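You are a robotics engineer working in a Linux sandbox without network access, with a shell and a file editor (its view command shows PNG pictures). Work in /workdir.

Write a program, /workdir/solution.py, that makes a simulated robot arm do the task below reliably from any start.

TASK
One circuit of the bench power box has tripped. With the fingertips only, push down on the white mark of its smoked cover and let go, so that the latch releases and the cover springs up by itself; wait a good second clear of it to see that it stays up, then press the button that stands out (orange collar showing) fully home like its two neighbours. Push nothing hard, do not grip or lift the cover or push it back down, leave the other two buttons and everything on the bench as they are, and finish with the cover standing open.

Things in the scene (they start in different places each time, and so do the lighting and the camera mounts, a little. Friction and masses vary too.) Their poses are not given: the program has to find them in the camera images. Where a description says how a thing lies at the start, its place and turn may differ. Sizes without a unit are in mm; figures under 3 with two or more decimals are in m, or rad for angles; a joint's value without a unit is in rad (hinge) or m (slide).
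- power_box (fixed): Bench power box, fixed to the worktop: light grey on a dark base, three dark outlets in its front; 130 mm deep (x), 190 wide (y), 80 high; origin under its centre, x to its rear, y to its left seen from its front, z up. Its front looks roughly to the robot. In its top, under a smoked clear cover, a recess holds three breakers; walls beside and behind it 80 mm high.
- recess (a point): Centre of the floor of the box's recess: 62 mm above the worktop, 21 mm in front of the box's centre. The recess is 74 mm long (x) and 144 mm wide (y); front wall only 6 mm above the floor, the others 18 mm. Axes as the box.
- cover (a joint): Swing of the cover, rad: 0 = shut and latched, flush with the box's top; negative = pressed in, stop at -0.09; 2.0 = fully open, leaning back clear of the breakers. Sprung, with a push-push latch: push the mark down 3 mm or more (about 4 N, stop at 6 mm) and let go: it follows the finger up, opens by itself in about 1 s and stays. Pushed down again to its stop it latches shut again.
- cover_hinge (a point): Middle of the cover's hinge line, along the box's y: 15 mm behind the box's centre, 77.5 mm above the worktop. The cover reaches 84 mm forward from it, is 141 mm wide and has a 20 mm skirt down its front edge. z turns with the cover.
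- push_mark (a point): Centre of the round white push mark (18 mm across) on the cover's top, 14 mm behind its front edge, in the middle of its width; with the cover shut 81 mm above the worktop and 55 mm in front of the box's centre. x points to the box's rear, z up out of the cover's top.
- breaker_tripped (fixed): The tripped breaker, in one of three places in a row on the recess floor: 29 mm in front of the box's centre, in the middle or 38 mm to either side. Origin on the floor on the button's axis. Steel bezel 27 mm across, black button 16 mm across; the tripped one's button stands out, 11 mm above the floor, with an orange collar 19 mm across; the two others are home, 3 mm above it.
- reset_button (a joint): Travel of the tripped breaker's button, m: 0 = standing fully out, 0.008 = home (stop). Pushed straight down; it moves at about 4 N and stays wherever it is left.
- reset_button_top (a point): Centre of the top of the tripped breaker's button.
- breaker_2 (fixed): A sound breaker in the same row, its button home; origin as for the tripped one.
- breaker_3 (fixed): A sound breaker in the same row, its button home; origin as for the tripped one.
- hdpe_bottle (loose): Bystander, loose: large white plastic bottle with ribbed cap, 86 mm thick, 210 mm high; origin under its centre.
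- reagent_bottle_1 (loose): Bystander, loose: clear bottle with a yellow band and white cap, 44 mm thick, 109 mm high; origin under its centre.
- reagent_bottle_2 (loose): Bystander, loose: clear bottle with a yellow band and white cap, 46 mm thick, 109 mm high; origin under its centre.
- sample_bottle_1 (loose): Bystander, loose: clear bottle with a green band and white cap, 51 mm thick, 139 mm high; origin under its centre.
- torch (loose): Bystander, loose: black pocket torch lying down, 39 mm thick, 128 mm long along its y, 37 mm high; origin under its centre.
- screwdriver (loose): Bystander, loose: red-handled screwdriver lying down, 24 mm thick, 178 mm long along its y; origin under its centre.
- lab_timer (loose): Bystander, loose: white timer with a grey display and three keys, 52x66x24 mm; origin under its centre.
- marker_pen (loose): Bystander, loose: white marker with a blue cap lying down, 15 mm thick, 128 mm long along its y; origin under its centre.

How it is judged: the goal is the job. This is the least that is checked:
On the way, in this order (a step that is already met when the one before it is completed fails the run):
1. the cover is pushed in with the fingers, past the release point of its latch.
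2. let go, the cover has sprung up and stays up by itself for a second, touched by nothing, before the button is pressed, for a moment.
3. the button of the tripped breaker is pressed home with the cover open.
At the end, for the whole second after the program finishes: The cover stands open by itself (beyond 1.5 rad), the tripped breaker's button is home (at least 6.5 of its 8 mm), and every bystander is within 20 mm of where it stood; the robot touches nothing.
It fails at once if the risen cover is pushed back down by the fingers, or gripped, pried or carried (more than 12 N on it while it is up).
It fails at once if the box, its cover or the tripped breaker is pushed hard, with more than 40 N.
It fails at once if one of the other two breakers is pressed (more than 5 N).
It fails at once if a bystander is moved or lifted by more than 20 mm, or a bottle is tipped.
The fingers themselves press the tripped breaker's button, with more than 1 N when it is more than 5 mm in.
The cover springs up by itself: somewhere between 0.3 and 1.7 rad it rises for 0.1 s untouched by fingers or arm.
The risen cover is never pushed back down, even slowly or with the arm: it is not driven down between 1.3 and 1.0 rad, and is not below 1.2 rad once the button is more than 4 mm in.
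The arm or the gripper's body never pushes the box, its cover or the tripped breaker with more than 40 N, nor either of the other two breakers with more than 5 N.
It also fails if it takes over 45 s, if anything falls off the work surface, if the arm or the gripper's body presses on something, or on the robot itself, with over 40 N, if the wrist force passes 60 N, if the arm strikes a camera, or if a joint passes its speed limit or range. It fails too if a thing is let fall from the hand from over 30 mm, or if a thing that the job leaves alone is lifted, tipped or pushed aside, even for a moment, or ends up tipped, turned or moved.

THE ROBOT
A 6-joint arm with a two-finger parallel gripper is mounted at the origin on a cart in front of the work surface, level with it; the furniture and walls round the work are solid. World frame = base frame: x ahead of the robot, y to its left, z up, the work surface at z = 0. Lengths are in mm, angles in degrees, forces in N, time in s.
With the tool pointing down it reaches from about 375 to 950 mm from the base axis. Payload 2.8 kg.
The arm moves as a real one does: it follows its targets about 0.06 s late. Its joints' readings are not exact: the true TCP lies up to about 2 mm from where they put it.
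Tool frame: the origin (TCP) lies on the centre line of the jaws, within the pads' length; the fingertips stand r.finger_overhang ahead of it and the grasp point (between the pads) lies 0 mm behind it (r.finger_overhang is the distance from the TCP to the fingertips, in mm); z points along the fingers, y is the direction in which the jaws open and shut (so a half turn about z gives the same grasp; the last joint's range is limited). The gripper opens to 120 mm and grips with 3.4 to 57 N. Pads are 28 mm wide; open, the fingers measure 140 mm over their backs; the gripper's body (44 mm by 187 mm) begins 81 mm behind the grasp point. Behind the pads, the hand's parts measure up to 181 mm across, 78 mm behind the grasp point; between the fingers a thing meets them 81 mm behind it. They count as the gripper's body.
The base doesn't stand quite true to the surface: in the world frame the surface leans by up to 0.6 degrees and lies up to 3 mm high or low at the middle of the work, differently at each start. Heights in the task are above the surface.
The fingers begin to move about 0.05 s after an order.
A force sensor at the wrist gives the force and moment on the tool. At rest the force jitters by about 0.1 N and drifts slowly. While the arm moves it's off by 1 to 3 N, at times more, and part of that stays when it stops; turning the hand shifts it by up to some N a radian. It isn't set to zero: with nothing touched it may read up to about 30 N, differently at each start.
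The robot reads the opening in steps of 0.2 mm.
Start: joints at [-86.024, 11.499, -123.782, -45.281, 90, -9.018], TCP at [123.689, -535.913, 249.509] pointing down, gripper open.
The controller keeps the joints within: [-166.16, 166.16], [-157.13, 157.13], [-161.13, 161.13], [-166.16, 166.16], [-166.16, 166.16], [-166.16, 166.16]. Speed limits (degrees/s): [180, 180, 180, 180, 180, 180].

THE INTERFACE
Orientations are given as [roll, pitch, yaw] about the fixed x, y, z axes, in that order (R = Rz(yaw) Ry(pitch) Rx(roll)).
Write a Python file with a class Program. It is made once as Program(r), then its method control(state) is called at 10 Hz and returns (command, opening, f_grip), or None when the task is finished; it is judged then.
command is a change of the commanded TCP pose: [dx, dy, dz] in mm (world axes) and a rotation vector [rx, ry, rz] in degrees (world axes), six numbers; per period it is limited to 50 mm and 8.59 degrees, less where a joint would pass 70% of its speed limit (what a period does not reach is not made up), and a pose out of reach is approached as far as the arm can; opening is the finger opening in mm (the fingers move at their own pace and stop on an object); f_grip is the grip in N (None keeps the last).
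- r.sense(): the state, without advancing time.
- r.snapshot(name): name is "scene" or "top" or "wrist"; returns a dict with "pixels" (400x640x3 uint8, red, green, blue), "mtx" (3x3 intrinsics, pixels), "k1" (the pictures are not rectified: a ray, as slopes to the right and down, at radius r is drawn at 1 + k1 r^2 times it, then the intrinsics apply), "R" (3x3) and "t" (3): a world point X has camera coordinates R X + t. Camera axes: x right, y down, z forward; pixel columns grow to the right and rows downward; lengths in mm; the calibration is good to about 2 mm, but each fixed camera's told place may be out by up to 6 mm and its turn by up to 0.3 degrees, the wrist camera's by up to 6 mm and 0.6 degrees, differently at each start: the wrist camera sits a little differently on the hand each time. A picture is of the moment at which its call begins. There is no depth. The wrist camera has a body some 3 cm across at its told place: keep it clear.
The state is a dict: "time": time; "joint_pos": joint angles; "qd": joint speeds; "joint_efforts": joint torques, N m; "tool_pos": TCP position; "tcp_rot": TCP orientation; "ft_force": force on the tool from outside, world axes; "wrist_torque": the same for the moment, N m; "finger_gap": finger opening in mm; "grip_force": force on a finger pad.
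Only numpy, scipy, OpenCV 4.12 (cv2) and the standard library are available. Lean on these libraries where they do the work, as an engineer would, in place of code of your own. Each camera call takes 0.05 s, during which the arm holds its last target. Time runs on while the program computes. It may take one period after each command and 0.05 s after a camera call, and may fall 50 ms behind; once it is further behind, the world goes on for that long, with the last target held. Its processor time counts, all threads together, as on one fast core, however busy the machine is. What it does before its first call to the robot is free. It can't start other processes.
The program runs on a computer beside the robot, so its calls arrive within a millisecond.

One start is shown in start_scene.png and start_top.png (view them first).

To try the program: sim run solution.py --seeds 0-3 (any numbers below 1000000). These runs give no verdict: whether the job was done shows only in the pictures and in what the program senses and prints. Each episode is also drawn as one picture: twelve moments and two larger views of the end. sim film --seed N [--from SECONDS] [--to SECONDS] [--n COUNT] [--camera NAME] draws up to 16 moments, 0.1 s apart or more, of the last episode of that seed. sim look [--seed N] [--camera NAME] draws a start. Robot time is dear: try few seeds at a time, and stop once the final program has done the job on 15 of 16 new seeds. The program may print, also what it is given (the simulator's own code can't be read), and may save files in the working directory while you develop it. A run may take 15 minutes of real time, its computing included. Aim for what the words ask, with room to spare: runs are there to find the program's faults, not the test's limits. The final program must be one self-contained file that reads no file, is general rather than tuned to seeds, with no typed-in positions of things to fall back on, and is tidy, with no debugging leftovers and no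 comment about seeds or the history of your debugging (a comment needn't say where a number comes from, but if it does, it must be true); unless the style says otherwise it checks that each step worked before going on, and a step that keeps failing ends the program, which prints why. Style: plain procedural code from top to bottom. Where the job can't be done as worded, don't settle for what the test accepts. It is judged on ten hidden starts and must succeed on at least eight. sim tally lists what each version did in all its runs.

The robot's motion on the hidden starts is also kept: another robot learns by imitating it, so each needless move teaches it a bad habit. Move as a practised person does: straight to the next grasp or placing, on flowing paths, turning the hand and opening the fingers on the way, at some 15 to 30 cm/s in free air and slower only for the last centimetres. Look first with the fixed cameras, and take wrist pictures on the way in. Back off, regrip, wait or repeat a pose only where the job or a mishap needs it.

View /workdir/start_scene.png

View /workdir/start_top.png

```bash
cd /workdir; ls -la; sim --help; nproc; python3 -c "import numpy,scipy,cv2;print(numpy.__version__,scipy.__version__,cv2.__version__)"
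```

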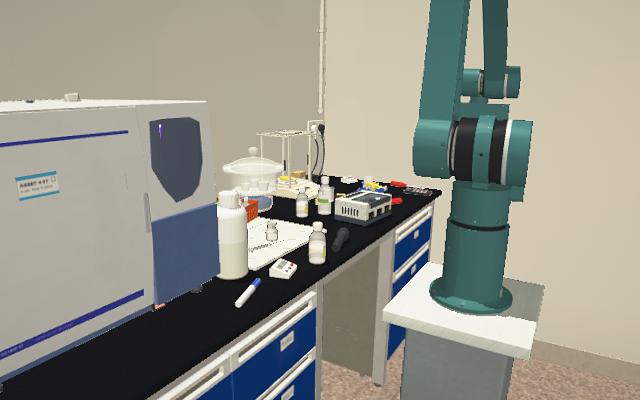

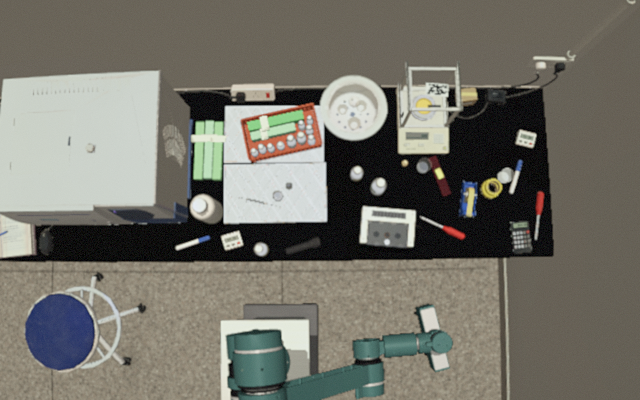

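```text
total 692
drwxr-xr-x  3 agent agent   4096 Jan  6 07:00 .
drwxr-xr-x 23 root  root    4096 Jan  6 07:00 ..
drwxr-xr-x  2 agent agent   4096 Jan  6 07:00 pics
-rw-r--r--  1 agent agent 284040 Jan  1  1970 start_scene.png
-rw-r--r--  1 agent agent 407642 Jan  1  1970 start_top.png
usage: sim [-h] {run,look,film,tally} ...

positional arguments:
  {run,look,film,tally}

options:
  -h, --help            show this help message and exit
4
2.3.5 1.16.1 4.12.0
```

```bash
cd /workdir; sim run --help; sim look --help; sim film --help; mkdir -p d; cat > cap.py <<'E'
import numpy as np, pickle, glob, cv2
class Program:
    def __init__(s,r):
        s.r=r
    def control(s,st):
        d={n:s.r.snapshot(n) for n in ("scene","top","wrist")}
        d['st']=st
        import hashlib
        k=hashlib.md5(d['top']['pixels'].tobytes()).hexdigest()[:5]
        pickle.dump(d,open(f'/workdir/d/c_{k}.pkl','wb'))
        print(k,st,s.r.finger_overhang)
        for n in ("scene","top","wrist"):
            print(n,d[n]['mtx'],d[n]['k1'],d[n]['R'],-np.array(d[n]['R']).T@d[n]['t'])
        return None
E
sim run cap.py --seeds 0; ls pics d
```

```text
usage: sim run [-h] [--seeds SEEDS] [--film] program

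positional arguments:
  program

options:
  -h, --help     show this help message and exit
  --seeds SEEDS
  --film
usage: sim look [-h] [--seed SEED] [--camera CAMERA]

options:
  -h, --help       show this help message and exit
  --seed SEED
  --camera CAMERA
usage: sim film [-h] [--seed SEED] [--from START] [--to STOP] [--n N]
                [--camera CAMERA]

options:
  -h, --help       show this help message and exit
  --seed SEED
  --from START
  --to STOP
  --n N
  --camera CAMERA
seed 0: ran (1.45 s)
  peaks (forces smoothed over 0.04 s; joint_speed as a share of its limit): {'wrist_N': 1.11, 'joint_speed': 0.01}
  printed:
    86726 {'time': 0.0, 'joint_pos': array([ -86.02396409,   11.78526959, -124.17011339,  -45.00437294,
             89.99864619,   -9.01973901]), 'qd': array([-1.20532473e-03,  7.87474555e-01, -1.35050423e+00,  9.18756617e-01,
           -1.50658734e-01,  1.39251847e-02]), 'joint_efforts': array([-1.29157531e-01, -2.29777400e+01,  1.52130909e+01, -3.81370504e+00,
            2.10059136e-03,  5.88915091e-03]), 'tool_pos': array([ 123.34361079, -531.04353616,  242.7620926 ]), 'tcp_rot': array([-179.85222936,    0.9394614 ,  -77.00300233]), 'ft_force': array([ 3.08520255,  5.86080924, -9.81245678]), 'wrist_torque': array([ 0.19933331, -0.01025497,  0.05760722]), 'grip_force': 0.0, 'finger_gap': 119.974} 11.0
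    scene [[441.77387054   0.         313.43649082]
     [  0.         441.77387054 200.3092407 ]
     [  0.           0.           1.        ]] -0.09119314305672281 [[-0.87237729 -0.48807293 -0.02725198]
     [-0.10331909  0.23858727 -0.96560928]
     [ 0.47778973 -0.83955996 -0.25856536]] [-147.2811052   955.3350686   444.00854295]
    top [[548.44883778   0.         329.00900208]
     [  0.         548.44883778 204.93251584]
     [  0.           0.           1.        ]] -0.15636079957219517 [[ 0.00264113 -0.99998848 -0.00400899]
     [-0.99134431 -0.00209203 -0.13127102]
     [ 0.13126112  0.004321   -0.99133841]] [ 323.07740476 -228.68071846 1975.31524646]
    wrist [[309.17820566   0.         315.49706674]
     [  0.         309.17820566 200.43546685]
     [  0.           0.           1.        ]] -0.019790581094672414 [[-0.97463246 -0.22379519 -0.00269873]
     [-0.21625985  0.93857311  0.26890928]
     [-0.05764764  0.26267134 -0.96316173]] [ 154.30707284 -599.61691392  393.81898025]
1 run
d:
c_86726.pkl

pics:
```

```bash
cd /workdir; sim run cap.py --seeds 1-7 | grep -E "^seed|^    [0-9a-f]{5} " | cut -c1-40; ls -tr d pics; cat > v.py <<'E'
import pickle,glob,cv2,numpy as np,os
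fs=sorted(glob.glob('d/c_*.pkl'),key=os.path.getmtime)
ims=[pickle.load(open(f,'rb')) for f in fs]
cv2.imwrite('a.png',np.vstack([np.hstack([d['top']['pixels'][...,::-1] for d in ims[i:i+2]]) for i in range(0,8,2)]))
cv2.imwrite('b.png',np.vstack([np.hstack([d['scene']['pixels'][...,::-1] for d in ims[i:i+2]]) for i in range(0,8,2)]))
cv2.imwrite('c.png',ims[0]['wrist']['pixels'][...,::-1])
for d in ims:
  for n in('top','scene'): print(n,(-np.array(d[n]['R']).T@d[n]['t']).round(),d[n]['mtx'][0,0],d[n]['k1'])
E
python3 v.py
```

View /workdir/a.png

View /workdir/b.png

View /workdir/c.png

```text
seed 1: ran (1.45 s)
    caf60 {'time': 0.0, 'joint_pos': arr
seed 2: ran (1.45 s)
    77a80 {'time': 0.0, 'joint_pos': arr
seed 3: ran (1.45 s)
    7d3cb {'time': 0.0, 'joint_pos': arr
seed 4: ran (1.45 s)
    cea81 {'time': 0.0, 'joint_pos': arr
seed 5: ran (1.45 s)
    54073 {'time': 0.0, 'joint_pos': arr
seed 6: ran (1.45 s)
    04945 {'time': 0.0, 'joint_pos': arr
seed 7: ran (1.45 s)
    77ffc {'time': 0.0, 'joint_pos': arr
pics:

d:
c_86726.pkl
c_caf60.pkl
c_7d3cb.pkl
c_77a80.pkl
c_cea81.pkl
c_54073.pkl
c_04945.pkl
c_77ffc.pkl
top [ 323. -229. 1975.] 548.4488377809209 -0.15636079957219517
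scene [-147.  955.  444.] 441.7738705418181 -0.09119314305672281
top [ 339. -227. 1970.] 548.4488377809209 -0.15636079957219517
scene [-128.  976.  442.] 441.7738705418181 -0.09119314305672281
top [ 304. -242. 1987.] 548.4488377809209 -0.15636079957219517
scene [-147.  968.  441.] 441.7738705418181 -0.09119314305672281
top [ 305. -250. 1996.] 548.4488377809209 -0.15636079957219517
scene [-153.  954.  450.] 441.7738705418181 -0.09119314305672281
top [ 336. -227. 1969.] 548.4488377809209 -0.15636079957219517
scene [-133.  981.  464.] 441.7738705418181 -0.09119314305672281
top [ 299. -247. 1994.] 548.4488377809209 -0.15636079957219517
scene [-140.  982.  446.] 441.7738705418181 -0.09119314305672281
top [ 321. -252. 2000.] 548.4488377809209 -0.15636079957219517
scene [-126.  985.  469.] 441.7738705418181 -0.09119314305672281
top [ 315. -235. 1965.] 548.4488377809209 -0.15636079957219517
scene [-163.  961.  439.] 441.7738705418181 -0.09119314305672281
```

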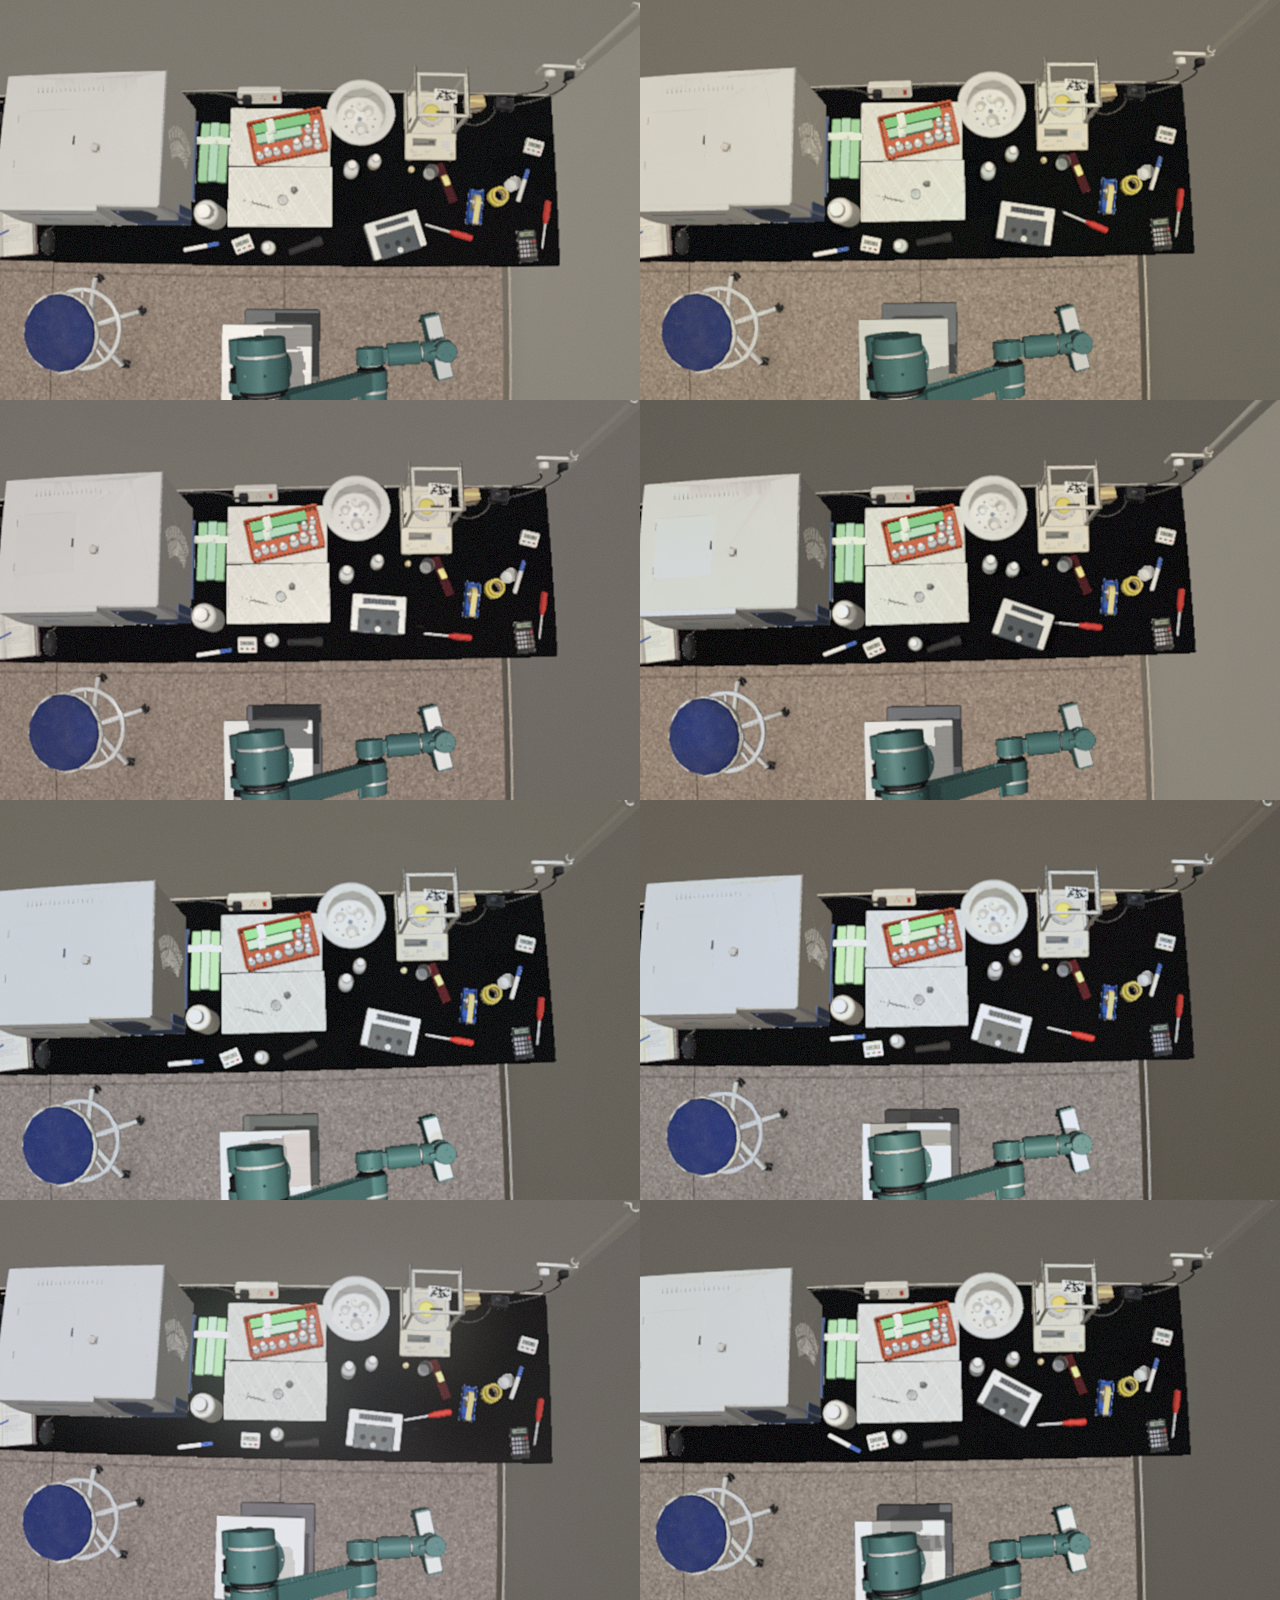

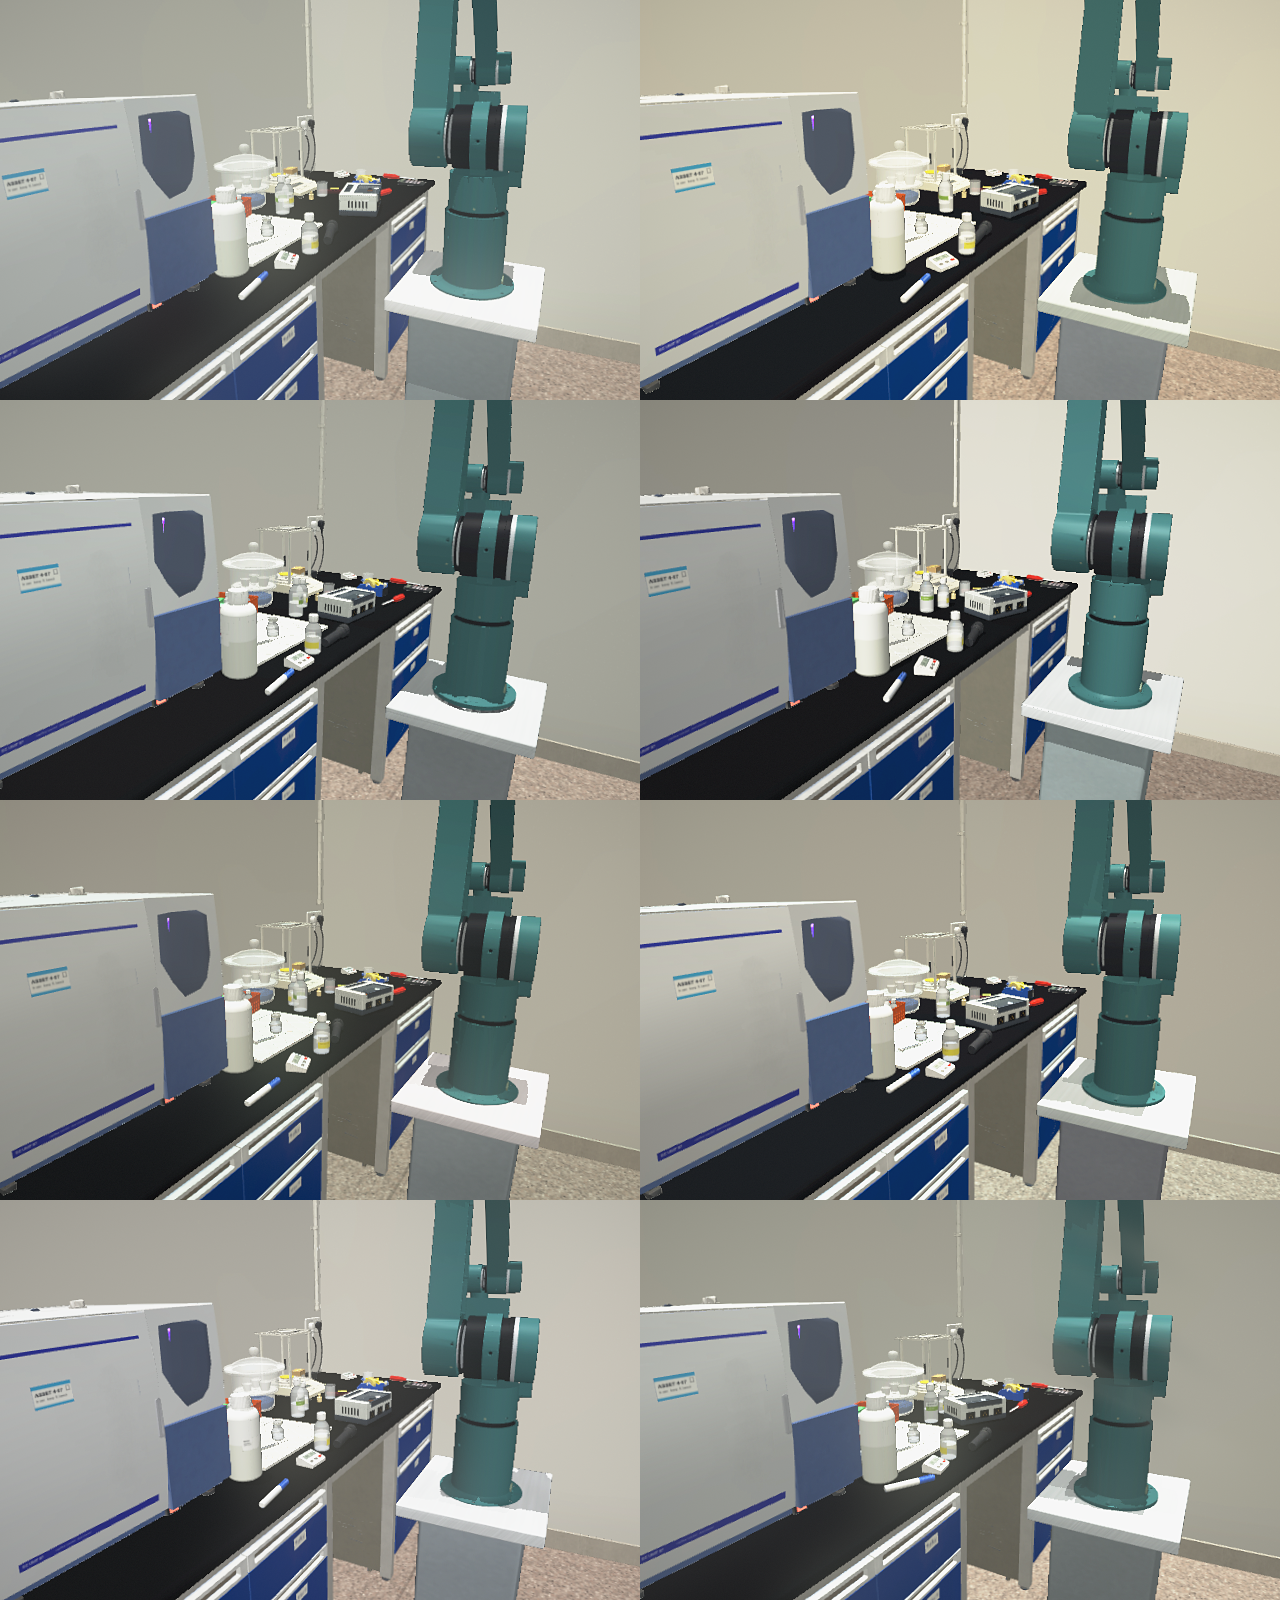

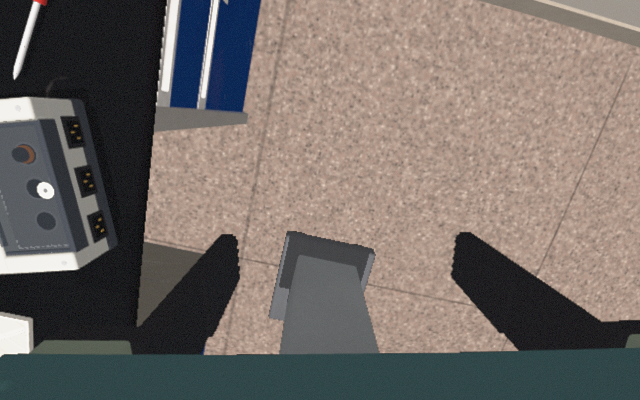

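```bash
cd /workdir; cat > v.py <<'E'
import pickle,glob,cv2,numpy as np,os
from scipy.spatial.transform import Rotation as Ro
fs=sorted(glob.glob('d/c_*.pkl'),key=os.path.getmtime)
ims=[pickle.load(open(f,'rb')) for f in fs]
def proj(c,X):
    p=X@np.array(c['R']).T+c['t']; s=p[...,:2]/p[...,2:]; s=s*(1+c['k1']*(s*s).sum(-1,keepdims=True))
    K=np.array(c['mtx']); return s*[K[0,0],K[1,1]]+K[:2,2]
o=[]
for d in ims:
    xs,ys=np.meshgrid(np.arange(700,300,-1.),np.arange(-200,-600,-1.),indexing='ij')
    uv=proj(d['top'],np.dstack([xs,ys,xs*0+80])).astype('f4')
    o.append(cv2.remap(d['top']['pixels'],uv,None,cv2.INTER_CUBIC)[...,::-1])
    st=d['st'];R=Ro.from_euler('xyz',st['tcp_rot'],degrees=True).as_matrix();w=d['wrist']
    print(st['tool_pos'].round(1),(R.T@(-np.array(w['R']).T@w['t']-st['tool_pos'])).round(2),Ro.from_matrix(R.T@np.array(w['R']).T).as_euler('xyz',degrees=True).round(2),w['mtx'][0],w['k1'])
cv2.imwrite('a.png',np.vstack([np.hstack(o[:4]),np.hstack(o[4:])]))
cv2.imwrite('b.png',np.vstack([np.hstack([d['wrist']['pixels'][...,::-1] for d in ims[i:i+2]]) for i in range(0,8,2)]))
E
python3 v.py
```

View /workdir/a.png

View /workdir/b.png

```text
[ 123.3 -531.   242.8] [  71.29  -15.14 -152.21] [-1.466e+01 -1.000e-02  9.006e+01] [309.17820566   0.         315.49706674] -0.019790581094672414
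[ 123.3 -531.1  242.8] [  71.3   -15.14 -152.22] [-1.466e+01 -1.000e-02  9.006e+01] [309.17820566   0.         315.49706674] -0.019790581094672414
[ 123.4 -531.   242.7] [  71.3   -15.13 -152.22] [-1.466e+01 -1.000e-02  9.006e+01] [309.17820566   0.         315.49706674] -0.019790581094672414
[ 123.6 -534.3  245.8] [  71.03  -15.16 -151.36] [-1.476e+01 -2.000e-02  9.006e+01] [309.17820566   0.         315.49706674] -0.019790581094672414
[ 123.5 -534.3  245.8] [  71.03  -15.17 -151.36] [-1.476e+01 -2.000e-02  9.006e+01] [309.17820566   0.         315.49706674] -0.019790581094672414
[ 123.4 -531.6  245.4] [  71.06  -15.16 -151.46] [-1.475e+01 -2.000e-02  9.006e+01] [309.17820566   0.         315.49706674] -0.019790581094672414
[ 123.5 -534.3  245.8] [  71.03  -15.18 -151.35] [-1.477e+01 -2.000e-02  9.006e+01] [309.17820566   0.         315.49706674] -0.019790581094672414
[ 123.4 -531.6  245.4] [  71.06  -15.17 -151.46] [-1.475e+01 -2.000e-02  9.006e+01] [309.17820566   0.         315.49706674] -0.019790581094672414
```

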